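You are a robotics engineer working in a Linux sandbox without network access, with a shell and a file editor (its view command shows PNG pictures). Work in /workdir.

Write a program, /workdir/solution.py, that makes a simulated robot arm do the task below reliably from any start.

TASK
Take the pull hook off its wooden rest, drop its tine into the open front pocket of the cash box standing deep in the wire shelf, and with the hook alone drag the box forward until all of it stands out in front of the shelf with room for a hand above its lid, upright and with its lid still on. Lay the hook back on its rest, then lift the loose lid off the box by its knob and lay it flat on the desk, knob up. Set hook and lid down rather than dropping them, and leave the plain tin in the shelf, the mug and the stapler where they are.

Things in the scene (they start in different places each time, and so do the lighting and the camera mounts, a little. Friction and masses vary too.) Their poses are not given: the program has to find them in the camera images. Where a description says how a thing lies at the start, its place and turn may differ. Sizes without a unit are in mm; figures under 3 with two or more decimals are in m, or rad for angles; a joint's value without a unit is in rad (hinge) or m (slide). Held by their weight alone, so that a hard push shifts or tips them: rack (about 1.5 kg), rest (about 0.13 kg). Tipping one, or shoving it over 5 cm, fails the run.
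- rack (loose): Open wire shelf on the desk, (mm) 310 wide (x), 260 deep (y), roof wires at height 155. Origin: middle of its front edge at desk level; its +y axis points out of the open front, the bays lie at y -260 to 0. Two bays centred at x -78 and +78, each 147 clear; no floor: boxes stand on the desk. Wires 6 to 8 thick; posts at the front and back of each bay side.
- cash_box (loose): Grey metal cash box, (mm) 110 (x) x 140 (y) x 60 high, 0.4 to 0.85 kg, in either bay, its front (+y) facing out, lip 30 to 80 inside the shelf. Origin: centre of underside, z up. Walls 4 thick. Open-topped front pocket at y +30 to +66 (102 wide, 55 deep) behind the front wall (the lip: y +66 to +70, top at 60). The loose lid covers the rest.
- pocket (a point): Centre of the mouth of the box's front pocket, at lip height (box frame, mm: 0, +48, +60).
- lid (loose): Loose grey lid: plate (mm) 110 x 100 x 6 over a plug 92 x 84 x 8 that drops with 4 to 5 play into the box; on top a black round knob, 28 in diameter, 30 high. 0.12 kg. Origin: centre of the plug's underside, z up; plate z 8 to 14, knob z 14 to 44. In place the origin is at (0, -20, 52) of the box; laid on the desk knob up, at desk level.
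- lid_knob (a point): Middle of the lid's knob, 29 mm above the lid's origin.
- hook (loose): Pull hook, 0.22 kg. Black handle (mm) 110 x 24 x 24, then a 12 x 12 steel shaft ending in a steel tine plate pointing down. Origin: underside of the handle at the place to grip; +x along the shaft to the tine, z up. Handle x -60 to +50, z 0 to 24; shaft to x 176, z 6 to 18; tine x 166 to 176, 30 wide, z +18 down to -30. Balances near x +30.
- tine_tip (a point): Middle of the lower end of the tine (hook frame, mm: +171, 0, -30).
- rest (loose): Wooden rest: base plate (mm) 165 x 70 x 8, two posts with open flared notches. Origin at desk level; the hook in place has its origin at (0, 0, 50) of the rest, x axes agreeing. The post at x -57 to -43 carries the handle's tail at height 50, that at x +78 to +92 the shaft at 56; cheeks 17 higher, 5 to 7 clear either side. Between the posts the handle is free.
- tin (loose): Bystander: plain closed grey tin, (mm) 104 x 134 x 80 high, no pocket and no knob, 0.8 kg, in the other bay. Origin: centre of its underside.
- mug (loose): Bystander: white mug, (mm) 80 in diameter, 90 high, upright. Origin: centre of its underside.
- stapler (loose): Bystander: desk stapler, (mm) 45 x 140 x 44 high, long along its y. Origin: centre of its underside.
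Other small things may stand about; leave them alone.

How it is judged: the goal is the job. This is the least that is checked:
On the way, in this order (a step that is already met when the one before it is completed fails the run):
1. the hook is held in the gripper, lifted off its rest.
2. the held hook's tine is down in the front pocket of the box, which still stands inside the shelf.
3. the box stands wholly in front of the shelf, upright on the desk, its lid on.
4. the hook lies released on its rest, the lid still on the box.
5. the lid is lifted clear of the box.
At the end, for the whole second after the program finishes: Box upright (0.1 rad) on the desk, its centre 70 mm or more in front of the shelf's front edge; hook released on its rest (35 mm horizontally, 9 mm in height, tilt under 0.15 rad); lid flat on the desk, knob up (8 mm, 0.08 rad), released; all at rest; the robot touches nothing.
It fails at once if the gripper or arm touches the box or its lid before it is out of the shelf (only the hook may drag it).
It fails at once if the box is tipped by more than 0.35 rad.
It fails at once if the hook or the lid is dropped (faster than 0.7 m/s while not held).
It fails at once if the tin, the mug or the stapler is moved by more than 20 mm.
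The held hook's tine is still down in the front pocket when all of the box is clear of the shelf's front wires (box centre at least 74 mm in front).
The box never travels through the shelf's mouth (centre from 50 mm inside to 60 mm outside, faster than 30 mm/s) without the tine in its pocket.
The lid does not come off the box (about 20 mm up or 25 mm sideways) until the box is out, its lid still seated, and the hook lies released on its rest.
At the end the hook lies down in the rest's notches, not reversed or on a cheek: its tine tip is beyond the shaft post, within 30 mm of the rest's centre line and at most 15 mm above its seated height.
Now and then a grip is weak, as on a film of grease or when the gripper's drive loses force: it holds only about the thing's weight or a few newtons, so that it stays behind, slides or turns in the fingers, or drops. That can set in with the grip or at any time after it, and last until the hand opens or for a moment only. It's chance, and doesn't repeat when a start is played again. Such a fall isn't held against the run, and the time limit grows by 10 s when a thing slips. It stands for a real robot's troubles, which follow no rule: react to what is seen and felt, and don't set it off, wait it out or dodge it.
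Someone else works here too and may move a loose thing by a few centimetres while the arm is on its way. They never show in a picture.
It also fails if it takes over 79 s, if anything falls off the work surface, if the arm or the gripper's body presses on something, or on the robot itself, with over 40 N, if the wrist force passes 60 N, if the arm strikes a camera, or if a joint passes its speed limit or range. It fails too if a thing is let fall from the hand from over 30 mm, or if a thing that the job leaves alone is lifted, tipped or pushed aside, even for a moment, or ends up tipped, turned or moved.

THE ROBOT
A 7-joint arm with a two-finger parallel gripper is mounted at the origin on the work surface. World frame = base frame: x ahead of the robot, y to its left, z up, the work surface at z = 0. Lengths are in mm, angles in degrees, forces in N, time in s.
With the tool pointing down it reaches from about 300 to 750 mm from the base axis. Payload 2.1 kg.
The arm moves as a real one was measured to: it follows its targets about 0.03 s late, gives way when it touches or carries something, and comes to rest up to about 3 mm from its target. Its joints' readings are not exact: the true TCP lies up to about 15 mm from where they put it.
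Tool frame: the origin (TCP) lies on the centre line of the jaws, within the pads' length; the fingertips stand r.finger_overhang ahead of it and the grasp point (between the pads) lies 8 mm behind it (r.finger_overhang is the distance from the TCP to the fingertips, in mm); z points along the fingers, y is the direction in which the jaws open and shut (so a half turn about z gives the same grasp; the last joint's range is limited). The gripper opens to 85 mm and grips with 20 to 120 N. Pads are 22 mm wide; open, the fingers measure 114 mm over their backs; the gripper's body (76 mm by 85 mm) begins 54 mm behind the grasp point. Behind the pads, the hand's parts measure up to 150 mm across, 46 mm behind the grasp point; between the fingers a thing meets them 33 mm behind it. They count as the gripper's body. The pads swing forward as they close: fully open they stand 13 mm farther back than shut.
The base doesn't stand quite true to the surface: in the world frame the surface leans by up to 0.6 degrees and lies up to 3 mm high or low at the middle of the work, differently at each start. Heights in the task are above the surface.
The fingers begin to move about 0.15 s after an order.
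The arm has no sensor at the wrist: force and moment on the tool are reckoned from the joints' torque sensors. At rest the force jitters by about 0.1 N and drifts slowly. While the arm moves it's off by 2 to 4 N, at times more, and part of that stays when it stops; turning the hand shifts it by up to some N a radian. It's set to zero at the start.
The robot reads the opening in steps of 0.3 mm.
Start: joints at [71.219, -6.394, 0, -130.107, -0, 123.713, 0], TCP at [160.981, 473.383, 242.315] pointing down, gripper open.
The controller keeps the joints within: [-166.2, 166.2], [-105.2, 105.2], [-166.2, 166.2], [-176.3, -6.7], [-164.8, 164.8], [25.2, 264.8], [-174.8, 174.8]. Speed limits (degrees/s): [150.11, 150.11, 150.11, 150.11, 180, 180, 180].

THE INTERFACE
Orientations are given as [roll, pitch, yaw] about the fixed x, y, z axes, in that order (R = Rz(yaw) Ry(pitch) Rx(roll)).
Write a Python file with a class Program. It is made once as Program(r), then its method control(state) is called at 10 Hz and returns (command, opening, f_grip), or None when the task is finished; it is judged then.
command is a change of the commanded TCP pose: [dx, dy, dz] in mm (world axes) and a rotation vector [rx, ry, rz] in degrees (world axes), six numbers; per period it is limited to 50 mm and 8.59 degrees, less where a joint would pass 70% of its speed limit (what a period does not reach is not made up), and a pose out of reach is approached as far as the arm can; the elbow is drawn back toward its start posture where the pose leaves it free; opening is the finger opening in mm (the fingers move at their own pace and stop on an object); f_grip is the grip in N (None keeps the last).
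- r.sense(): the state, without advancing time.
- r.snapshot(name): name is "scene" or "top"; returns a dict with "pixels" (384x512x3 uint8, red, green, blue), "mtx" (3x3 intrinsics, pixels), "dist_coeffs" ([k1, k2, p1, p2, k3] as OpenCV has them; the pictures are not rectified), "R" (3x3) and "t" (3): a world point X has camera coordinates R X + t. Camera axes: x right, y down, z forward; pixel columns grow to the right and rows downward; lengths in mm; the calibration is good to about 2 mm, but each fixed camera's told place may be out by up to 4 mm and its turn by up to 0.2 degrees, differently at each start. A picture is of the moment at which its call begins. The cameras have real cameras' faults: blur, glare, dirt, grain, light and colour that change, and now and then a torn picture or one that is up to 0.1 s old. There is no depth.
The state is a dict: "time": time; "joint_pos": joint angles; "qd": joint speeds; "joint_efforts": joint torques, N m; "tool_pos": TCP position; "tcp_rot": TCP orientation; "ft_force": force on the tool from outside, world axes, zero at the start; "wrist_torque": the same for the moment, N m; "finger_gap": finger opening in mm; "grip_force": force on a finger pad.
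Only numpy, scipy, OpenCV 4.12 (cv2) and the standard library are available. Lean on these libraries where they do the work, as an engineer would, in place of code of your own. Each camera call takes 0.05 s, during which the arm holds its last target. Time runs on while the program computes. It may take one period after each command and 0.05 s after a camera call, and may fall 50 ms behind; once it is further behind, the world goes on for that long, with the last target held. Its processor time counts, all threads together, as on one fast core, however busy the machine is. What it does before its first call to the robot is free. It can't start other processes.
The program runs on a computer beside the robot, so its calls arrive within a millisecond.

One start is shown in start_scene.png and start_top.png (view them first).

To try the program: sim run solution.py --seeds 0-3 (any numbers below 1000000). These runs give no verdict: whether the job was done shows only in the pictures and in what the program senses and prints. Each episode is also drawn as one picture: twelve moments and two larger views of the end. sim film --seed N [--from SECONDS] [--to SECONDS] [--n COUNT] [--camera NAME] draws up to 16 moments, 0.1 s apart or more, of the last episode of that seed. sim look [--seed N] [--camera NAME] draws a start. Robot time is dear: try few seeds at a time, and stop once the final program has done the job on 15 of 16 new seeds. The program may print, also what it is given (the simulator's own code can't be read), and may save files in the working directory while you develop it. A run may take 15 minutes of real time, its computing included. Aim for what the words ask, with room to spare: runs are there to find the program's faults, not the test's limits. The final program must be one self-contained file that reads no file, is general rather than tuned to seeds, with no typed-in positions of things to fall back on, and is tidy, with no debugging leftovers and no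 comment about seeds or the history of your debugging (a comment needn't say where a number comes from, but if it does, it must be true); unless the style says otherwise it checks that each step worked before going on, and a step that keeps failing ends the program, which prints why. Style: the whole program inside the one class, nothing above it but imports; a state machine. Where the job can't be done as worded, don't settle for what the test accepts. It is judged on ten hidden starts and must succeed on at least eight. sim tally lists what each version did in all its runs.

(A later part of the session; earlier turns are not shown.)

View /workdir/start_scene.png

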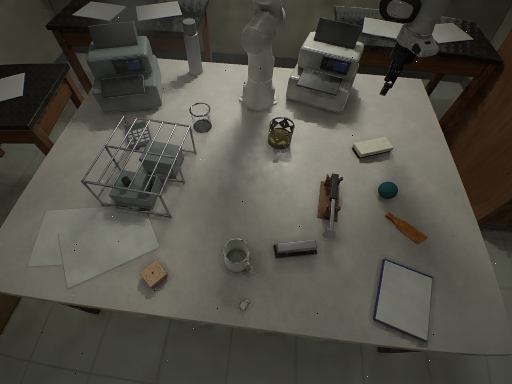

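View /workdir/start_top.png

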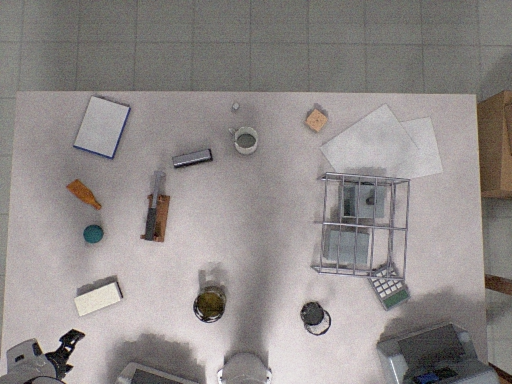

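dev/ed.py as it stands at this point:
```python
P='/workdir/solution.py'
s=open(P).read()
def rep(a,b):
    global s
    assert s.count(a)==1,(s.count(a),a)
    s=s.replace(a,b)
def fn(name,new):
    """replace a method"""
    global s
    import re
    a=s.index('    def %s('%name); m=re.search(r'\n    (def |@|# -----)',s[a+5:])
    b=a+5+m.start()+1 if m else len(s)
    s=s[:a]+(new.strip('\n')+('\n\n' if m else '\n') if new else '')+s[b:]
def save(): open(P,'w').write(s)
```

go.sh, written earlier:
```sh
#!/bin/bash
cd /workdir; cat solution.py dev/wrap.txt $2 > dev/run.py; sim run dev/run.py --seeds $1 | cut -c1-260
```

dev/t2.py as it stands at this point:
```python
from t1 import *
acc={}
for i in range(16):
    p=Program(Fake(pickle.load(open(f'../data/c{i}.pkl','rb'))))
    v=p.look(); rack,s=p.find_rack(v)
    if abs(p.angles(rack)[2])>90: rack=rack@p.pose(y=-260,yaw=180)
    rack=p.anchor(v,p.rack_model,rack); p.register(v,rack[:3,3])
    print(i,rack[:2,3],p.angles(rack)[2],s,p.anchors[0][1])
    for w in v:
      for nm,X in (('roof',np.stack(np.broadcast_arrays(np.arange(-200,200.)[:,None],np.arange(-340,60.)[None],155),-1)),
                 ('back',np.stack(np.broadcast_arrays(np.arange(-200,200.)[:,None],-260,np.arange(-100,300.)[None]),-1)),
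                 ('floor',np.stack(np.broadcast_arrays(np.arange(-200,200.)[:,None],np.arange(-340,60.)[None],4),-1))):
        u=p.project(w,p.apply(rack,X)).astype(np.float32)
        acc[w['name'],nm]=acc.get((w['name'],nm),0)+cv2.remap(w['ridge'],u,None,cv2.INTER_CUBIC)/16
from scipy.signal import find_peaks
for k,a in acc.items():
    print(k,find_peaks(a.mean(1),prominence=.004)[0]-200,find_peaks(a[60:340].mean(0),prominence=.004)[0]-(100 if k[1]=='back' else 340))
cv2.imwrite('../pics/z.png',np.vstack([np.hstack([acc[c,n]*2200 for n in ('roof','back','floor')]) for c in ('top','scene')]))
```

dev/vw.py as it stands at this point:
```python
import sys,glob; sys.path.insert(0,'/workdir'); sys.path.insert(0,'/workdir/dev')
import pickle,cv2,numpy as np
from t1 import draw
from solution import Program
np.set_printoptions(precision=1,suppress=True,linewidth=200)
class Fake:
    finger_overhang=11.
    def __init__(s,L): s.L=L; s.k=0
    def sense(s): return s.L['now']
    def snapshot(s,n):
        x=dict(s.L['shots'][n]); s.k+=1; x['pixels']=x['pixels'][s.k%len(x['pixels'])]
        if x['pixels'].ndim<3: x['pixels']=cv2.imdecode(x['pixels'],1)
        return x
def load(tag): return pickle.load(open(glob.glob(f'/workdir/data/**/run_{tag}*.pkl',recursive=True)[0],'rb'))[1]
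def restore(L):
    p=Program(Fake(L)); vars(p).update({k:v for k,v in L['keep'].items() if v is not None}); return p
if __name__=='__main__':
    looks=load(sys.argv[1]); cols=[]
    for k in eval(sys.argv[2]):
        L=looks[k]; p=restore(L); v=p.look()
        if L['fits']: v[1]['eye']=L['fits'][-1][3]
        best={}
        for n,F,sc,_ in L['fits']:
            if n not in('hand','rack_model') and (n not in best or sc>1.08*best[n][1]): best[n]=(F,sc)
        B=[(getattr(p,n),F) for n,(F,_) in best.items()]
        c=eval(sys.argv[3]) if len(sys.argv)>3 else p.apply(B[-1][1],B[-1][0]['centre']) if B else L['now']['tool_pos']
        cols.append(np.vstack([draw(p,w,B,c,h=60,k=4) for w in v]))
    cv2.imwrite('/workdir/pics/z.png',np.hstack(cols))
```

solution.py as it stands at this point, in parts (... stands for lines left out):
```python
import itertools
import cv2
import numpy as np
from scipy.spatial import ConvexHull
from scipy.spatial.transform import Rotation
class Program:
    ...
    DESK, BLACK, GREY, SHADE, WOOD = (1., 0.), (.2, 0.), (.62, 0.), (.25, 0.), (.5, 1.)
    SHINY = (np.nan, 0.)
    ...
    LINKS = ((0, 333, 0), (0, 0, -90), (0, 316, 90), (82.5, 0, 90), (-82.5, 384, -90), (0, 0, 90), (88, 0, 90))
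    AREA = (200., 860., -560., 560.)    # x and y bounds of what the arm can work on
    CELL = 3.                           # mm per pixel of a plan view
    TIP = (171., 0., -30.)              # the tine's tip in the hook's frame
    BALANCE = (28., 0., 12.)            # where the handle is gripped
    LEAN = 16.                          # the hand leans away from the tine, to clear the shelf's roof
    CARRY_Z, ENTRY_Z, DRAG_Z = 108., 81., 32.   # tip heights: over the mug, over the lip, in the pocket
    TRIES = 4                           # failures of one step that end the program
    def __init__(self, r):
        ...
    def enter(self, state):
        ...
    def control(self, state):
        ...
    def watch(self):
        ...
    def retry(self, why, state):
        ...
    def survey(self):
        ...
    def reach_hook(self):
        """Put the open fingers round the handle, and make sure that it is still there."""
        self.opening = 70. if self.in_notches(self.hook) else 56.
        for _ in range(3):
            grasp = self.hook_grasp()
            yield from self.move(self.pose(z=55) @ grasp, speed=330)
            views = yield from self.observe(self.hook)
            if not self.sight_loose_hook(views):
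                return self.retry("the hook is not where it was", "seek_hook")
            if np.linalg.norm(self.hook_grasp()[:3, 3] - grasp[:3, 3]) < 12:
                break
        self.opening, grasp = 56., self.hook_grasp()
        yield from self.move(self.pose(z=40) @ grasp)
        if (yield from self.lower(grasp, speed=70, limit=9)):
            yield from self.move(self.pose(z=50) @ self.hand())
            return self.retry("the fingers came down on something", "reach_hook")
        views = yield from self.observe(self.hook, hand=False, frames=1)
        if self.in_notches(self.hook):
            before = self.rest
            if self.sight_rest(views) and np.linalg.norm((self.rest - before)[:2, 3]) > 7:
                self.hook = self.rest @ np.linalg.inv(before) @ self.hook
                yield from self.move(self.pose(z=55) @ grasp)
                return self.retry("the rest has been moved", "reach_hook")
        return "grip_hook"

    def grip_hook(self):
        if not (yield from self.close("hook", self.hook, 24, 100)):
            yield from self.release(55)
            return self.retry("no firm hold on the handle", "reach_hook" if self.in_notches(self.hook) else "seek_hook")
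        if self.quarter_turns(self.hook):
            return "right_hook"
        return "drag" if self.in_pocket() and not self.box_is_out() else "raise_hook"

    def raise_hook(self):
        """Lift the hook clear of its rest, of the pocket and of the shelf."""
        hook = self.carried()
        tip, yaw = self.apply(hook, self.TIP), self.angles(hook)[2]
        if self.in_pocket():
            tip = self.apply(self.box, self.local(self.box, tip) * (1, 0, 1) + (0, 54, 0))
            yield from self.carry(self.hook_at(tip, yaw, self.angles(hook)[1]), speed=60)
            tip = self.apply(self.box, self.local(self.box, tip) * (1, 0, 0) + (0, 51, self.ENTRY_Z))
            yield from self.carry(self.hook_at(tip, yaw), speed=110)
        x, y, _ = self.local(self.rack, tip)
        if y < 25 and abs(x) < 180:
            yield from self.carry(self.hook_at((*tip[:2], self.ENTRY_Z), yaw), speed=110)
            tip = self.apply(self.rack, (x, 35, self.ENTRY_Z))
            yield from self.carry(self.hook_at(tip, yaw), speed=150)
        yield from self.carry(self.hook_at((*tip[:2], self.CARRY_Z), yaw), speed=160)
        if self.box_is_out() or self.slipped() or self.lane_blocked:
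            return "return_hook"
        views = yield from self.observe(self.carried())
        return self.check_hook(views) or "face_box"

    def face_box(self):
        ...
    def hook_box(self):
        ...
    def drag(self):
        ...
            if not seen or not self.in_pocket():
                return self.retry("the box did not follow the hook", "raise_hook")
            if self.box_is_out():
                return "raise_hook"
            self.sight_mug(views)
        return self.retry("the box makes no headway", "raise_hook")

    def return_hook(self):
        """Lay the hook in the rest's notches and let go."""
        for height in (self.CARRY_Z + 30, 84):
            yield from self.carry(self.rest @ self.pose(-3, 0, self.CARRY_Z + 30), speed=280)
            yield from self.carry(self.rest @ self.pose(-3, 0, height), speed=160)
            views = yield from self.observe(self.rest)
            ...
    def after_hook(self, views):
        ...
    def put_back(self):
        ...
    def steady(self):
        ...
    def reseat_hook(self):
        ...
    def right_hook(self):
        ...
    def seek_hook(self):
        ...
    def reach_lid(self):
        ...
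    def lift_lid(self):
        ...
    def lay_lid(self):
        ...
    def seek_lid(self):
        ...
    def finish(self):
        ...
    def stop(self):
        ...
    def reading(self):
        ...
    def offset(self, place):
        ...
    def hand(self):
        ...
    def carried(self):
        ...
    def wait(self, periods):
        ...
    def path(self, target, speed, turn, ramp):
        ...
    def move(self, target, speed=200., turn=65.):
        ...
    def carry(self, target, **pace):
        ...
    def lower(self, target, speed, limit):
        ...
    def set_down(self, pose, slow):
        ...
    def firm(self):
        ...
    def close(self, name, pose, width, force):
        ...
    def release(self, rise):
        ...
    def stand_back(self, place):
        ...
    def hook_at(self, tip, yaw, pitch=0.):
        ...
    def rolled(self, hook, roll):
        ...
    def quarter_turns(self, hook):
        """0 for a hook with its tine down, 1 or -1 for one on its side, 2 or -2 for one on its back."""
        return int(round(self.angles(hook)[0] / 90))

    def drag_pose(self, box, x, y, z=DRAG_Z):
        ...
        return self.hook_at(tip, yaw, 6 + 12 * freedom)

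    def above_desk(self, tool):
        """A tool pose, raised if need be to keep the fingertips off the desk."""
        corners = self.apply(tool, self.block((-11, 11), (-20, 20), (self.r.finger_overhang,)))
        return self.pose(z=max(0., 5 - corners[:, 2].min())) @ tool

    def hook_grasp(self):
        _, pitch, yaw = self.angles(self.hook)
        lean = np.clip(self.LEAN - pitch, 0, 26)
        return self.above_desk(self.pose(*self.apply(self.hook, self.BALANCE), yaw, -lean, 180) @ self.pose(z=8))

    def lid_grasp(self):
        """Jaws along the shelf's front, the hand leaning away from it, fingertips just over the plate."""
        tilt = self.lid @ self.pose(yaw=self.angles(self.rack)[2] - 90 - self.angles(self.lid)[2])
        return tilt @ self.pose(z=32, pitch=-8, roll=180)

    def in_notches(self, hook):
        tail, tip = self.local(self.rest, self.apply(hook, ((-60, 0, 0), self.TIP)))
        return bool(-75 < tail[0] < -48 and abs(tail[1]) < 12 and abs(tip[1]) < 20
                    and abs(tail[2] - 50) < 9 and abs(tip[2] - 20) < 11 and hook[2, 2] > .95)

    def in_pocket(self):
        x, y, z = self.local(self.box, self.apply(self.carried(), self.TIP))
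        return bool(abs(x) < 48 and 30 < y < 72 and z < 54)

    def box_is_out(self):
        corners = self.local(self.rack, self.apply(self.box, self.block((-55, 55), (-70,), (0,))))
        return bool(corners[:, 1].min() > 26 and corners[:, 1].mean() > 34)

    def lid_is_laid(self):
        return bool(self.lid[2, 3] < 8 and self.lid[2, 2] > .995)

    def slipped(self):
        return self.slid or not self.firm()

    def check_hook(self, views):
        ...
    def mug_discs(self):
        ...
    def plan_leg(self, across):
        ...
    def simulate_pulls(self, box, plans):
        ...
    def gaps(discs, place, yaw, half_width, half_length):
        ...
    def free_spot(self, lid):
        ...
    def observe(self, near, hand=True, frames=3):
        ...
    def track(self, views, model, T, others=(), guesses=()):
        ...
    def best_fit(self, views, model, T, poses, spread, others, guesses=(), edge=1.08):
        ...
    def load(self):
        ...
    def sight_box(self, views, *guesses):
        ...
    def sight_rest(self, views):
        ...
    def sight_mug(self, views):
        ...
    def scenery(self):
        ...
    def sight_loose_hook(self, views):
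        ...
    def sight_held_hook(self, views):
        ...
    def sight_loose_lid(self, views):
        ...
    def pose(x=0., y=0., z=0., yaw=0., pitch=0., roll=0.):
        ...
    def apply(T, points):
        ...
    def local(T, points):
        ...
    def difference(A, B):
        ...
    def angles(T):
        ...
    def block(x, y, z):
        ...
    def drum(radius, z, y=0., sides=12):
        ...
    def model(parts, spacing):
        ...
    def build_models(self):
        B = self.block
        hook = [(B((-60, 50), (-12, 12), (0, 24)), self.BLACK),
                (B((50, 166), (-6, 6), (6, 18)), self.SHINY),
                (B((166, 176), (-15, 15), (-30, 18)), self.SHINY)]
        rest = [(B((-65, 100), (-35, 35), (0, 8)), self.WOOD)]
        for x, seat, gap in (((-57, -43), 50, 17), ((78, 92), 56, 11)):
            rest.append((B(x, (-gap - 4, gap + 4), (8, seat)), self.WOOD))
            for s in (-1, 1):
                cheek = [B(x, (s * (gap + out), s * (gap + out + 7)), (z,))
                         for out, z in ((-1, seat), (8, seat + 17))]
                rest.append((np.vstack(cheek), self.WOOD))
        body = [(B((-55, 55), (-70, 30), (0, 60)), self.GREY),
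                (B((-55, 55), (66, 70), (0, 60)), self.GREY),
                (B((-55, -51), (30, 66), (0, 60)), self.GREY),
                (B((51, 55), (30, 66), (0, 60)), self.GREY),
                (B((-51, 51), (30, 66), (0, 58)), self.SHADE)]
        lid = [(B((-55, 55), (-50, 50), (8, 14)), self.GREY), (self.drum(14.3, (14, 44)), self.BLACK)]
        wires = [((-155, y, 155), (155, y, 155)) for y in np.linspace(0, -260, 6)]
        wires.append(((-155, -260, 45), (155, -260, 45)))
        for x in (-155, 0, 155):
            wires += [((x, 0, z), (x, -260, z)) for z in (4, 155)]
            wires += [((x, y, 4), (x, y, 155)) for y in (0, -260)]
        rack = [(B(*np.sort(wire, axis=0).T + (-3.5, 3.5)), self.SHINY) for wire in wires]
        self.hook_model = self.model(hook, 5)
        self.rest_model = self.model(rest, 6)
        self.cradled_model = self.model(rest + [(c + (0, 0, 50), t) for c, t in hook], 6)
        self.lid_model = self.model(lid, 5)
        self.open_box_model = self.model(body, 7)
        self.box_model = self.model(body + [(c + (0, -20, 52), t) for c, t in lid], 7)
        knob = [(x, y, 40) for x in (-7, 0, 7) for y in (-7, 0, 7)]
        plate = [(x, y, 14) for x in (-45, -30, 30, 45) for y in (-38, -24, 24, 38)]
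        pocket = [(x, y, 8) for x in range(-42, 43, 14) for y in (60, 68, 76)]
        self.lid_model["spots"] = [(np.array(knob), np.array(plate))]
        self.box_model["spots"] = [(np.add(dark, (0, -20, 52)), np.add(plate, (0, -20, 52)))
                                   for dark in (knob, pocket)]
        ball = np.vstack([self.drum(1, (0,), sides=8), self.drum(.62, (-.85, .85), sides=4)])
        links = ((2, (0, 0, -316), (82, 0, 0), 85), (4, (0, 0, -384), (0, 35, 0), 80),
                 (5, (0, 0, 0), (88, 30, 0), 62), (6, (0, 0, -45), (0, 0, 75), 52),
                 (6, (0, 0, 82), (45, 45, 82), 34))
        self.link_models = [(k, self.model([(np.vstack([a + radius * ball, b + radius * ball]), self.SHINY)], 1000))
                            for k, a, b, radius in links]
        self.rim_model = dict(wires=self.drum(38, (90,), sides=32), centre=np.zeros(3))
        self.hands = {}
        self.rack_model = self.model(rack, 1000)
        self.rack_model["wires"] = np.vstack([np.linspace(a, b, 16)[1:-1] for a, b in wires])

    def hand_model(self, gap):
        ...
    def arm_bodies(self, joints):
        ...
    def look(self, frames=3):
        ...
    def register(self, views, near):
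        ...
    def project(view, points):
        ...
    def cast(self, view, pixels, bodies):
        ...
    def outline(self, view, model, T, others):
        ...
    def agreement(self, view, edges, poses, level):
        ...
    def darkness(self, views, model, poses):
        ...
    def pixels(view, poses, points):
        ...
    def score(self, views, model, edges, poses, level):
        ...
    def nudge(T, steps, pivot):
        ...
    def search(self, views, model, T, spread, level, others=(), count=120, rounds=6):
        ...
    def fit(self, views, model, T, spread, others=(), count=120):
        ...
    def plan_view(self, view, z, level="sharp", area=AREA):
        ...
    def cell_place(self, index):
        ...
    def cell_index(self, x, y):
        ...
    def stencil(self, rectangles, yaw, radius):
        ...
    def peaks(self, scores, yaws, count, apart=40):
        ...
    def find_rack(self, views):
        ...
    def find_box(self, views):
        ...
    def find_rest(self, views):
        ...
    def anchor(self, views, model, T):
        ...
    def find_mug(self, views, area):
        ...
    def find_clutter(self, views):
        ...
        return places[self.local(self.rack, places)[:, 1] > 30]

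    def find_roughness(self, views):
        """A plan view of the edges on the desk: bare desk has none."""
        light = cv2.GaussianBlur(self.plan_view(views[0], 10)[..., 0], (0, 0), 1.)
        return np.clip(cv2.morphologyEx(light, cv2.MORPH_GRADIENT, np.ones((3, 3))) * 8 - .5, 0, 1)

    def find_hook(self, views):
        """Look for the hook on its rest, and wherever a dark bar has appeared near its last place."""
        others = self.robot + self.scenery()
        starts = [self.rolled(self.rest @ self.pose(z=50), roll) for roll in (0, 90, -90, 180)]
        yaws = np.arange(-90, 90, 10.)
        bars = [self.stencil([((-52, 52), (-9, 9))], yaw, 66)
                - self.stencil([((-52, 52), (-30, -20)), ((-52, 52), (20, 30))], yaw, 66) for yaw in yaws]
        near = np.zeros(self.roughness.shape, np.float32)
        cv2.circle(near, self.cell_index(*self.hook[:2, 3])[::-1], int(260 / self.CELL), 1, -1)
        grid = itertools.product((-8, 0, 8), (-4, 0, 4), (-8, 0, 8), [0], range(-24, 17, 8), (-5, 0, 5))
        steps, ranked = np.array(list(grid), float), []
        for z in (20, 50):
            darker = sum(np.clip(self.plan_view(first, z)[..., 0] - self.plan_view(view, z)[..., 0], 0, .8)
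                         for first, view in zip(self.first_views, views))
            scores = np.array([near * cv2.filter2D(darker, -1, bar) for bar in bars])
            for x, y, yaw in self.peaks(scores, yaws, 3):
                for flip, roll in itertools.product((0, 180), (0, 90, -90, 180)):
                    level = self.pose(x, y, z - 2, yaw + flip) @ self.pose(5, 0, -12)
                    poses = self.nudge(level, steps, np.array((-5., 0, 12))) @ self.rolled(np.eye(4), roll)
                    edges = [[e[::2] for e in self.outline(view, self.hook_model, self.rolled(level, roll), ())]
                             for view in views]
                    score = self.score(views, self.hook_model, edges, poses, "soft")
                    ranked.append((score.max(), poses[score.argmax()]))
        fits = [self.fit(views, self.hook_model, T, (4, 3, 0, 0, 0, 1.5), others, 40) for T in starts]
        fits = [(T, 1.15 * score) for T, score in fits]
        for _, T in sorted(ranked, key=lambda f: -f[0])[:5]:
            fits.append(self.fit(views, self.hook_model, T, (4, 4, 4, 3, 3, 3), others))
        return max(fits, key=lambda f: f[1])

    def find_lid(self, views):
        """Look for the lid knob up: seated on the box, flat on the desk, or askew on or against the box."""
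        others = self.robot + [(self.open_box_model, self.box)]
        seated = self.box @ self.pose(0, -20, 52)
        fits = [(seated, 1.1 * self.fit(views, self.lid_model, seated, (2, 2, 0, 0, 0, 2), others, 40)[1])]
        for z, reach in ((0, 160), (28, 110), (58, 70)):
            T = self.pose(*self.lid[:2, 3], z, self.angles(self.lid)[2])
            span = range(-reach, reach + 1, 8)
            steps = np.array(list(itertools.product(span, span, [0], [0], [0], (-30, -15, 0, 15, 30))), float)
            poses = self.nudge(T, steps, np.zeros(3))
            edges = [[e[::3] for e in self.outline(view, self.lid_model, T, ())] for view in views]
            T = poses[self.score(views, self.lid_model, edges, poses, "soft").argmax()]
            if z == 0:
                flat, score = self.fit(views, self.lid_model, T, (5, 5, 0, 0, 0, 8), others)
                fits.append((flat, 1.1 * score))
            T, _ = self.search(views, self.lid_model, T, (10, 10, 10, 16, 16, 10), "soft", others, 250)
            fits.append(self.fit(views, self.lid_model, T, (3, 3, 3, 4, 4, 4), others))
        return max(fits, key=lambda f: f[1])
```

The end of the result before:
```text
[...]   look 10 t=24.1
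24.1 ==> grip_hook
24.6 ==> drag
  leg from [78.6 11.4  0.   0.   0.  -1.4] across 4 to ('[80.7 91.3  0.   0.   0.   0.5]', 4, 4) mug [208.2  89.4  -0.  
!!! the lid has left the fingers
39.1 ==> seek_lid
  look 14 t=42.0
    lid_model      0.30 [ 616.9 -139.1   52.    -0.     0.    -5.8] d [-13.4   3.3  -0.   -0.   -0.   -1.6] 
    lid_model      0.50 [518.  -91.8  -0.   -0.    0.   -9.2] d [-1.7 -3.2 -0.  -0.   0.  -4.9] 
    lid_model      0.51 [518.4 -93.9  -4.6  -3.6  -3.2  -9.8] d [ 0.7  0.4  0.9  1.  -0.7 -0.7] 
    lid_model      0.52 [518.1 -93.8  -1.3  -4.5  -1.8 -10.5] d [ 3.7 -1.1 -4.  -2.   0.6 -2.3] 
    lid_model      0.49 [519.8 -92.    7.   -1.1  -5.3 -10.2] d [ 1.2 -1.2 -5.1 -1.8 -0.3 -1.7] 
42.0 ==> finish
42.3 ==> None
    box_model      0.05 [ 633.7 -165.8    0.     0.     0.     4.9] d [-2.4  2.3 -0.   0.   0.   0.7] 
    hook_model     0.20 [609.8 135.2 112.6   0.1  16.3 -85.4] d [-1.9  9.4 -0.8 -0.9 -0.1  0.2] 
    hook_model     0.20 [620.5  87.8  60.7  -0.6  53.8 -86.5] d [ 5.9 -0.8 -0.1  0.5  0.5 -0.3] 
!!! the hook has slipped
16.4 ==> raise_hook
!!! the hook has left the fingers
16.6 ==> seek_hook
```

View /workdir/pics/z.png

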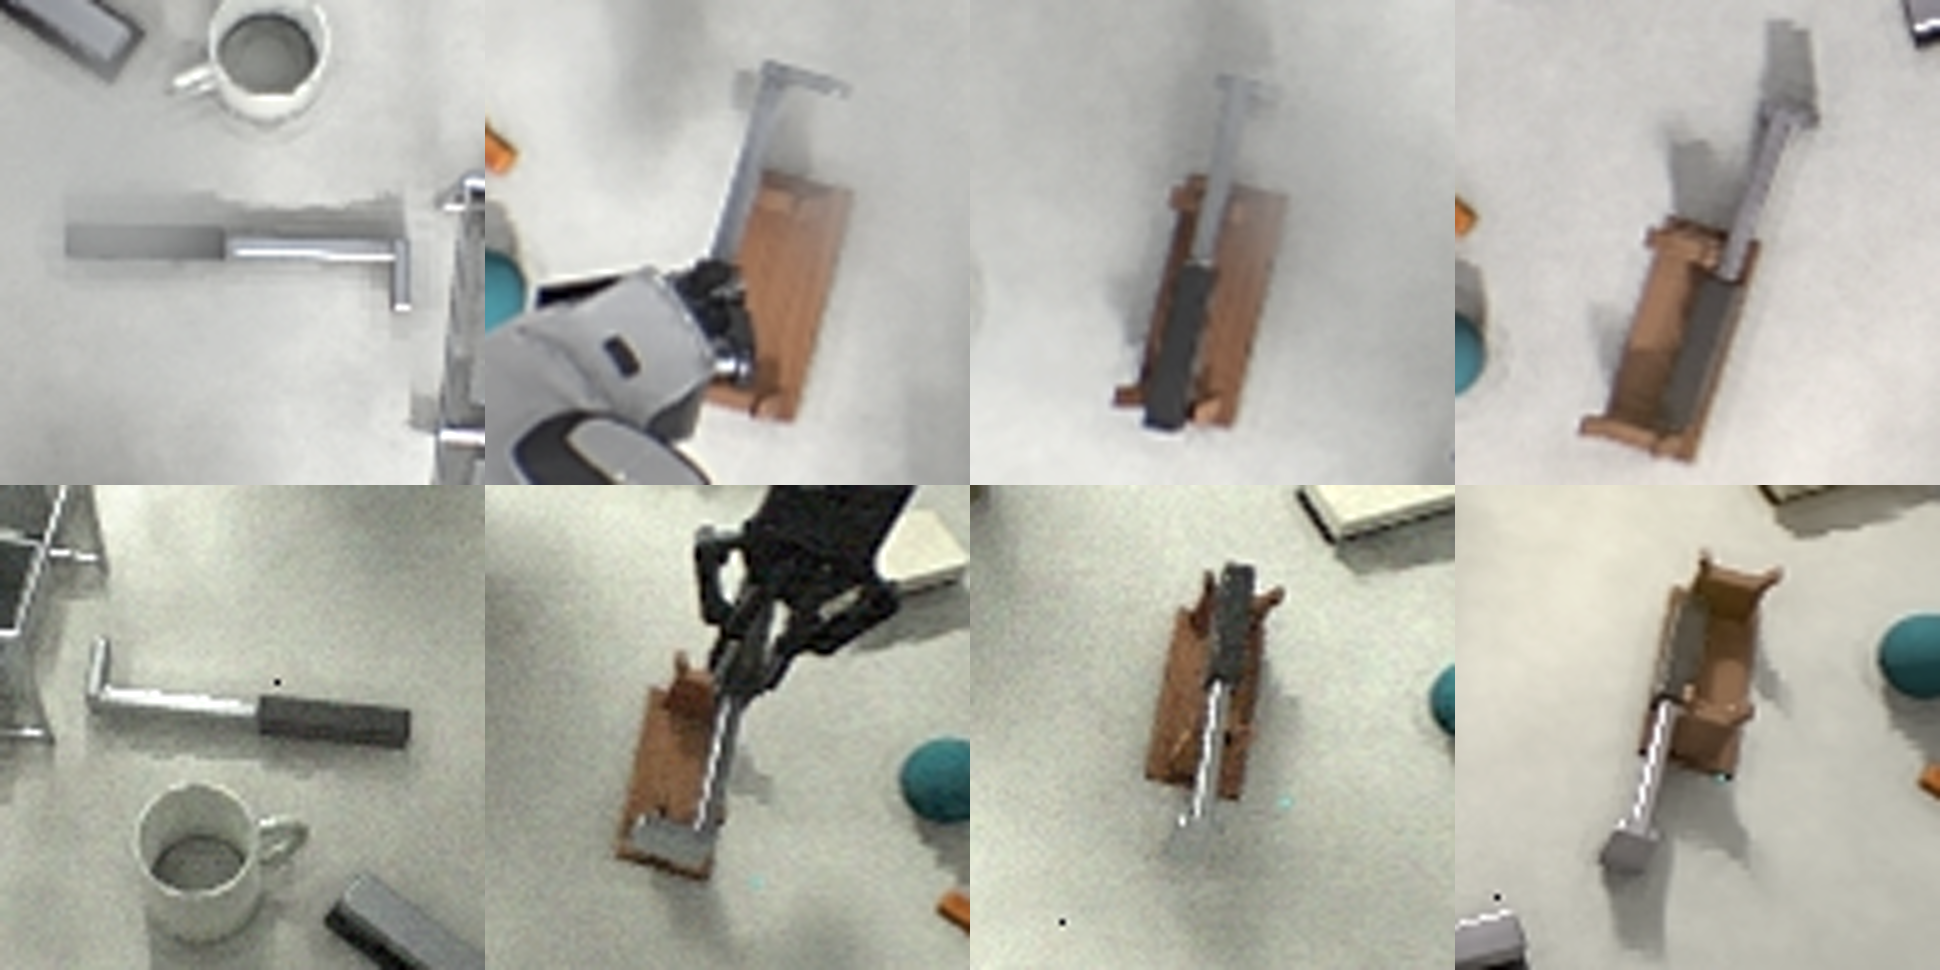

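```bash
cd /workdir; mkdir -p data/inj; mv data/run_* data/inj; cd dev; cat > e4.py <<'E'
from ed import *
import ed
rep('''        self.rest_model = self''','''        self.bar_model = self.model([hook[0], (B((50, 176), (-6, 6), (6, 18)), self.SHINY)], 6)
        self.tine_model = self.model([(B((166, 176), (-15, 15), (-30, 4)), self.SHINY)], 3)
        self.mug_model = self.model([(self.drum(41, (0, 90)), self.SHINY),
                                     (B((40, 74), (-6, 6), (15, 80)), self.SHINY)], 1000)
        self.rest_model = self''')
fn('find_hook','''
    def find_hook(self, views):
        """Look for handle and shaft on the rest and wherever a dark bar lies near their last place."""
        others = self.robot + self.scenery()
        yaws = np.arange(-90, 90, 10.)
        bars = [self.stencil([((-52, 52), (-9, 9))], yaw, 66)
                - self.stencil([((-52, 52), (-30, -20)), ((-52, 52), (20, 30))], yaw, 66) for yaw in yaws]
        near = np.zeros(self.roughness.shape, np.float32)
        cv2.circle(near, self.cell_index(*self.hook[:2, 3])[::-1], int(240 / self.CELL), 1, -1)
        grid = itertools.product((-16, -8, 0, 8, 16), (-4, 0, 4), (-8, 0, 8), [0], range(-24, 25, 6), (-5, 0, 5))
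        steps, ranked = np.array(list(grid), float), []
        for z in (22, 52):
            plans = [self.plan_view(view, z) for view in views]
            darker = sum(np.clip(self.plan_view(first, z)[..., 0] - plan[..., 0], 0, .8)
                         for first, plan in zip(self.first_views, plans))
            black = sum(np.clip(-plan[..., 0], 0, .7) - np.clip(plan[..., 1], 0, .7) for plan in plans)
            for cue in (darker, black):
                scores = np.array([near * cv2.filter2D(cue, -1, bar) for bar in bars])
                for (x, y, yaw), flip in itertools.product(self.peaks(scores, yaws, 3), (0, 180)):
                    level = self.pose(x, y, z - 2, yaw + flip) @ self.pose(5, 0, -12)
                    poses = self.nudge(level, steps, np.array((-5., 0, 12)))
                    edges = [[e[::3] for e in self.outline(view, self.bar_model, level, ())] for view in views]
                    score = self.score(views, self.bar_model, edges, poses, "soft")
                    ranked.append((score.max(), poses[score.argmax()]))
        bar, score = self.fit(views, self.bar_model, self.rest @ self.pose(z=50), (4, 3, 0, 0, 0, 1.5), others, 60)
        fits = [(bar, 1.12 * score)]
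        for _, T in sorted(ranked, key=lambda f: -f[0])[:5]:
            fits.append(self.fit(views, self.bar_model, T, (5, 4, 4, 0, 3, 3), others))
        bar, score = max(fits, key=lambda f: f[1])
        return self.find_tine(views, bar), score

    def find_tine(self, views, bar):
        """Roll a bar's pose so that the tine lies where the pictures show it."""
        _, pitch, yaw = self.angles(bar)
        bar = self.pose(*self.apply(bar, (0, 0, 12)), yaw, pitch) @ self.pose(z=-12)
        if self.in_pocket(bar):
            return bar
        others = self.robot + self.scenery() + [(self.bar_model, bar)]
        evidence = {}
        for roll in (0, 90, -90, 180):
            T = self.rolled(bar, roll)
            poses = self.nudge(T, np.eye(6)[0] * np.arange(-4, 5, 2)[:, None], np.zeros(3))
            evidence[roll] = 0
            for view in views:
                edges = self.outline(view, self.tine_model, T, others)
                evidence[roll] += self.agreement(view, edges, poses, "sharp") - .14 * edges[4].sum()
            evidence[roll] = evidence[roll].max()
        # The tine can point down only if there is room for it under the shaft, and then it mostly does.
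        evidence[0] += 5 if self.apply(bar, self.TIP)[2] > -14 else -np.inf
        self.dbg = evidence
        return self.rolled(bar, max(evidence, key=evidence.get))
''')
ed.s=ed.s.replace("self.in_pocket()","self.in_pocket(self.carried())")
rep('''    def in_pocket(self):
        x, y, z = self.local(self.box, self.apply(self.carried(), self.TIP))''','''    def in_pocket(self, hook):
        x, y, z = self.local(self.box, self.apply(hook, self.TIP))''')
rep('''2 or -2 for one on its back."""
        return int(round(self.angles(hook)[0] / 90))''','''2 for one on its back."""
        return (int(round(self.angles(hook)[0] / 90)) + 1) % 4 - 1''')
fn('hook_grasp','''
    def hook_grasp(self):
        """The tool pose for the handle: at the balance, or as near it as the things around allow."""
        _, pitch, yaw = self.angles(self.hook)
        turns = self.quarter_turns(self.hook)
        # A hook that must be rolled over is gripped so that the wrist stays bent while it rolls.
        lean = 22 * np.sign(turns) if turns else np.clip(self.LEAN - pitch, 0, 26)
        things = self.scenery() + ([] if self.mug is None else [(self.mug_model, self.mug)])
        options = []
        for back in (0, 18, 36, 54):
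            place = self.apply(self.hook, np.subtract(self.BALANCE, (back, 0, 0)))
            tool = self.above_desk(self.pose(*place, yaw, -lean, 180) @ self.pose(z=8))
            points = self.apply(tool, self.hand_model(56)["points"][::3])
            room = min(self.clearance(model, T, np.vstack([points, points + (0, 0, 25)])) for model, T in things)
            if room > 7:
                return tool
            options.append((room, tool))
        return max(options, key=lambda option: option[0])[1]

    def clearance(self, model, T, points):
        """A lower bound on the distance from points to a posed model."""
        heights = self.local(T, points) @ model["planes"][:, :3].T + model["planes"][:, 3]
        return np.maximum.reduceat(heights, model["first"], axis=1).min()
''')
save()
E
python3 e4.py; cat > t6.py <<'E'
from vw import *
import time,t1
def prep(tag,k):
    L=load(tag); p=restore(L[0]); fv=p.look(); p=restore(L[k]); p.first_views=fv
    p.sightings=getattr(p,'sightings',[]); p.roughness=np.zeros((220,373))
    g=p.observe(p.hook,hand=False); next(g)
    try: next(g)
    except StopIteration as e: v=e.value
    return p,v
f=lambda p,T:np.r_[T[:3,3],p.angles(T)]
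for tag,k in (('26840',5),('26840',9),('26843',10),('26838',8),('7573',3)):
    p,v=prep(tag,k); p.dbg=None; p.sight_box(v); p.sight_rest(v); t=time.process_time(); T,s=p.find_hook(v); t=time.process_time()-t; p.hook=T
    print(tag,f(p,T),round(s,2),p.dbg,'%.2f'%t,p.in_notches(T),p.local(T,p.hook_grasp()[:3,3]))
for tag,k in (('26495',-4),('26841',14)):
    p,v=prep(tag,k); t=time.process_time(); T,s=p.find_lid(v); print(tag,f(p,T),s,time.process_time()-t,f(p,p.box))
E=[];S=[]
for i in range(56):
    F=t1.Fake(pickle.load(open(f'../data/c{i}.pkl','rb'))); F.sense=lambda F=F:F.d['state']
    p=Program(F); p.control(F.sense()); p.control(F.sense()); v=p.first_views; p.register(v,p.rest); p.robot=[]
    p.find_tine(v,p.hook); E.append(p.dbg[0]-max(p.dbg[k] for k in (90,-90,180))); S.append(p.local(p.hook,p.hook_grasp()[:3,3])[0])
print(np.sort(E),set(np.round(S)))
E
python3 t6.py
```

```text
26840 [614.3  42.6  11.8 -90.    0.1 -92.3] 0.39 {0: np.float32(-inf), 90: np.float32(5.7327266), -90: np.float32(10.2957115), 180: np.float32(8.951648)} 1.14 False [25.  -7.5 12. ]
26840 [457.8 335.   50.    0.   -0.  -12.6] 0.38 {0: np.float32(4.183031), 90: np.float32(-6.230525), -90: np.float32(-2.6287131), 180: np.float32(2.9377832)} 1.14 True [30.2 -0.   4.3]
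26843 [487.1 339.1  34.9  -0.    4.9 -19.2] 0.28 {0: np.float32(11.579139), 90: np.float32(-4.1325836), -90: np.float32(-1.5544639), 180: np.float32(4.3351398)} 1.14 False [30.2  0.   4.3]
26838 [597.7 125.2  13.2   0.  -13.1 -81.3] 0.45 None 1.13 False [29.8 -0.   4.2]
Traceback (most recent call last):
  File "/workdir/dev/t6.py", line 12, in <module>
    p,v=prep(tag,k); p.dbg=None; p.sight_box(v); p.sight_rest(v); t=time.process_time(); T,s=p.find_hook(v); t=time.process_time()-t; p.hook=T
        ~~~~^^^^^^^
  File "/workdir/dev/t6.py", line 7, in prep
    try: next(g)
         ~~~~^^^
  File "/workdir/solution.py", line 694, in observe
    self.robot = arm + [(model, self.hand())]
                                ~~~~~~~~~^^
  File "/workdir/solution.py", line 404, in hand
    return self.pose(*self.offset(self.now["tool_pos"])) @ self.reading()
                      ~~~~~~~~~~~^^^^^^^^^^^^^^^^^^^^^^
TypeError: 'numpy.ndarray' object is not callable
```

```bash
cd /workdir/dev; cat > e5.py <<'E'
from ed import *
rep('''        bar, score = max(fits, key=lambda f: f[1])
        return self.find''','''        # Height is hard to see, so prefer the ways in which it can lie: flat, or standing on its tine.
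        free = max(fits[1:], key=lambda f: f[1])[0]
        for z, pitch in ((12.5, -.6), (19, -7.4), (25, -5.4)):
            T = self.pose(*self.apply(free, (-5, 0, 12))[:2], z, self.angles(free)[2], pitch) @ self.pose(5, 0, -12)
            bar, score = self.fit(views, self.bar_model, T, (9, 6, 0, 0, 0, 2), others, 80)
            fits.append((bar, 1.08 * score))
        bar, score = max(fits, key=lambda f: f[1])
        return self.find''')
a=__import__('ed').s
i=a.index("        evidence = {}\n"); j=a.index("        self.dbg = evidence")
rep(a[i:j],'''        rolls, seen, expected = (0, 90, -90, 180), np.zeros((4, 5)), np.zeros((4, 1))
        for k, roll in enumerate(rolls):
            T = self.rolled(bar, roll)
            poses = self.nudge(T, np.eye(6)[0] * np.arange(-4, 5, 2)[:, None], np.zeros(3))
            for view in views:
                edges = self.outline(view, self.tine_model, T, others)
                seen[k] += self.agreement(view, edges, poses, "sharp")
                expected[k] += edges[4].sum()
        share = (seen / (expected + 4)).max(1)
        self.dbg = (share*100, expected.ravel())
        # The tine can point down only if there is room for it under the shaft, and then it mostly does.
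        share[0] = 1.3 * share[0] + .02 if self.apply(bar, self.TIP)[2] > -14 else 0
''')
rep("        self.dbg = evidence\n        return self.rolled(bar, max(evidence, key=evidence.get))","        return self.rolled(bar, rolls[share.argmax()])")
save()
E
python3 e5.py; sed -i "s/vars(p).update({k:v for k,v in L\['keep'\].items() if v is not None})/vars(p).update({k:v for k,v in L['keep'].items() if v is not None and k!='offset'})/" vw.py; sed -i 's/E.append(p.dbg\[0\]-max(p.dbg\[k\] for k in (90,-90,180)))/E.append(p.dbg[0][0]*1.3+2-p.dbg[0][1:].max())/' t6.py; python3 t6.py
```

```text
26840 [614.4  42.7  12.6 -90.   -0.6 -92.2] 0.42 (array([22.8, 20.9, 28.1, 25.3]), array([45. , 73.5, 66. , 74. ])) 1.26 False [25.1 -6.5 12. ]
26840 [457.8 335.   50.    0.   -0.  -12.6] 0.38 (array([12. ,  6.3, 10.5, 16.4]), array([65.5, 84.5, 86. , 96. ])) 1.27 True [30.2 -0.   4.3]
26843 [489.9 340.8   7.7  -0.   -7.4 -20.4] 0.33 (array([22.5,  9.4, 11.1, 17.1]), array([70. , 83.5, 81.5, 95. ])) 1.28 False [30.7  0.   7.9]
26838 [598.  125.5  13.6   0.   -5.4 -81.2] 0.46 None 1.22 False [30.2 -0.   4.3]
7573 [482.  366.8  50.    0.    0.  -16. ] 0.39 (array([27.3, 10.7, 15. , 21.4]), array([65.5, 84. , 86. , 96. ])) 1.28 True [30.2  0.   4.3]
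26495 [458.1 -41.7  52.   -0.   -0.    1.8] 0.6462597298622133 0.6486596200000001 [457.5 -21.7  -0.   -0.   -0.    1.8]
26841 [518.  -91.1  -0.   -0.   -0.   -8.7] 0.5408359515666963 0.73610766 [ 631.7 -122.5    0.     0.     0.    -4.1]
[-4.4 -1.9 -1.5 -0.5  1.2  2.3  2.6  3.   3.2  3.7  3.9  5.5  5.6  5.7  6.   6.5  6.7  7.4  8.5  8.6  8.7  9.3  9.3 10.3 10.3 10.5 10.6 10.6 10.6 10.7 11.2 11.2 12.  12.3 12.4 12.5 12.7 13.3 13.4
 13.6 14.1 14.2 14.3 14.4 15.6 16.  18.2 18.4 18.7 19.5 21.1 22.4 23.3 28.4 29.3 32.3] {np.float64(30.0)}
```

```bash
cd /workdir/dev; cat > e6.py <<'E'
from ed import *
rep('''        self.dbg = (share*100, expected.ravel())
        # The tine can point down only if there is room for it under the shaft, and then it mostly does.
        share[0] = 1.3 * share[0] + .02 if self.apply(bar, self.TIP)[2] > -14 else 0
''','''        # The tine can point down only if there is room for it under the shaft, and then it mostly does.
        share[0] = 1.5 * share[0] + .03 if self.apply(bar, self.TIP)[2] > -14 else 0
        share[3] *= .88     # an upturned tine shares edges with the shaft, which flatters it
''')
save()
E
python3 e6.py; cat > inj2.txt <<'E'
PLAN={0:('face_box',12,'drop'),1:('drag',34,'weak'),2:('hook_box',12,'weak'),3:('return_hook',6,'drop')}
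def INJECT(s,st):
    if s.rest is None: return None
    if not hasattr(s,'inj'):
        ref={0:(463,338),1:(422,401),2:(516,205),3:(481,365)}
        k=min(ref,key=lambda k:np.hypot(*(s.rest[:2,3]-ref[k]))); s.inj=[*PLAN[k],0]
    if s.state==s.inj[0] or s.inj[3]>=s.inj[1]: s.inj[3]+=1
    if s.inj[2]=='drop' and s.inj[1]<=s.inj[3]<s.inj[1]+3:
        return np.zeros(6),40,None
    if s.inj[2]=='drop' and s.inj[1]<=s.inj[3]<s.inj[1]+8 and st['finger_gap']>11:
        return np.zeros(6),0,None
    if s.inj[2]=='weak' and s.inj[3]==s.inj[1]: s.firm=lambda:False
    if s.inj[2]=='weak' and not s.held and 'firm' in vars(s): del s.firm
E
cd ..; dev/go.sh 0-3 dev/inj2.txt; sim tally | tail -2
```

```text
seed 0: ran (51.18 s, 2.98 s of it while the program computed)
  peaks (forces smoothed over 0.04 s; joint_speed as a share of its limit): {'wrist_N': 5.24, 'joint_speed': 0.29}
  printed:
    8.4 face_box: the hook has left the fingers
    Done: the box is out, the hook is on its rest and the lid lies on the desk
    log 13988_460 t=49.7 min grip 0
seed 1: ran (66.63 s, 3.73 s of it while the program computed)
  peaks (forces smoothed over 0.04 s; joint_speed as a share of its limit): {'wrist_N': 6.93, 'joint_speed': 0.35}
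  printed:
    15.8 drag: the grip on the hook has grown weak
    16.2 steady: the hook has slipped
    30.3 drag: the hook has slipped
    Done: the box is out, the hook is on its rest and the lid lies on the desk
    log 13989_423 t=65.1 min grip 41
seed 2: ran (59.52 s, 2.92 s of it while the program computed)
  peaks (forces smoothed over 0.04 s; joint_speed as a share of its limit): {'wrist_N': 4.27, 'joint_speed': 0.35}
  printed:
    10.3 hook_box: the grip on the hook has grown weak
    10.7 steady: the hook has slipped
    Done: the box is out, the hook is on its rest and the lid lies on the desk
    log 13991_515 t=58.0 min grip 59
seed 3: ran (61.79 s, 3.39 s of it while the program computed)
  peaks (forces smoothed over 0.04 s; joint_speed as a share of its limit): {'wrist_N': 6.55, 'joint_speed': 0.34}
  printed:
    14.9 drag: the hook has slipped
    18.3 return_hook: the hook has left the fingers
    Done: the box is out, the hook is on its rest and the lid lies on the desk
    log 13990_481 t=60.3 min grip 0
seed 0 drawn, picture: /workdir/pics/film_83_0.png
seed 1 drawn, picture: /workdir/pics/film_83_1.png
seed 2 drawn, picture: /workdir/pics/film_83_2.png
seed 3 drawn, picture: /workdir/pics/film_83_3.png
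4 run
version 10, dev/run.py: 4 runs, on seeds 0-3; peak wrist force 7 N, highest fall 100 mm, largest shift of a thing to be left alone 0 mm
The program as it stands hasn't run.
```

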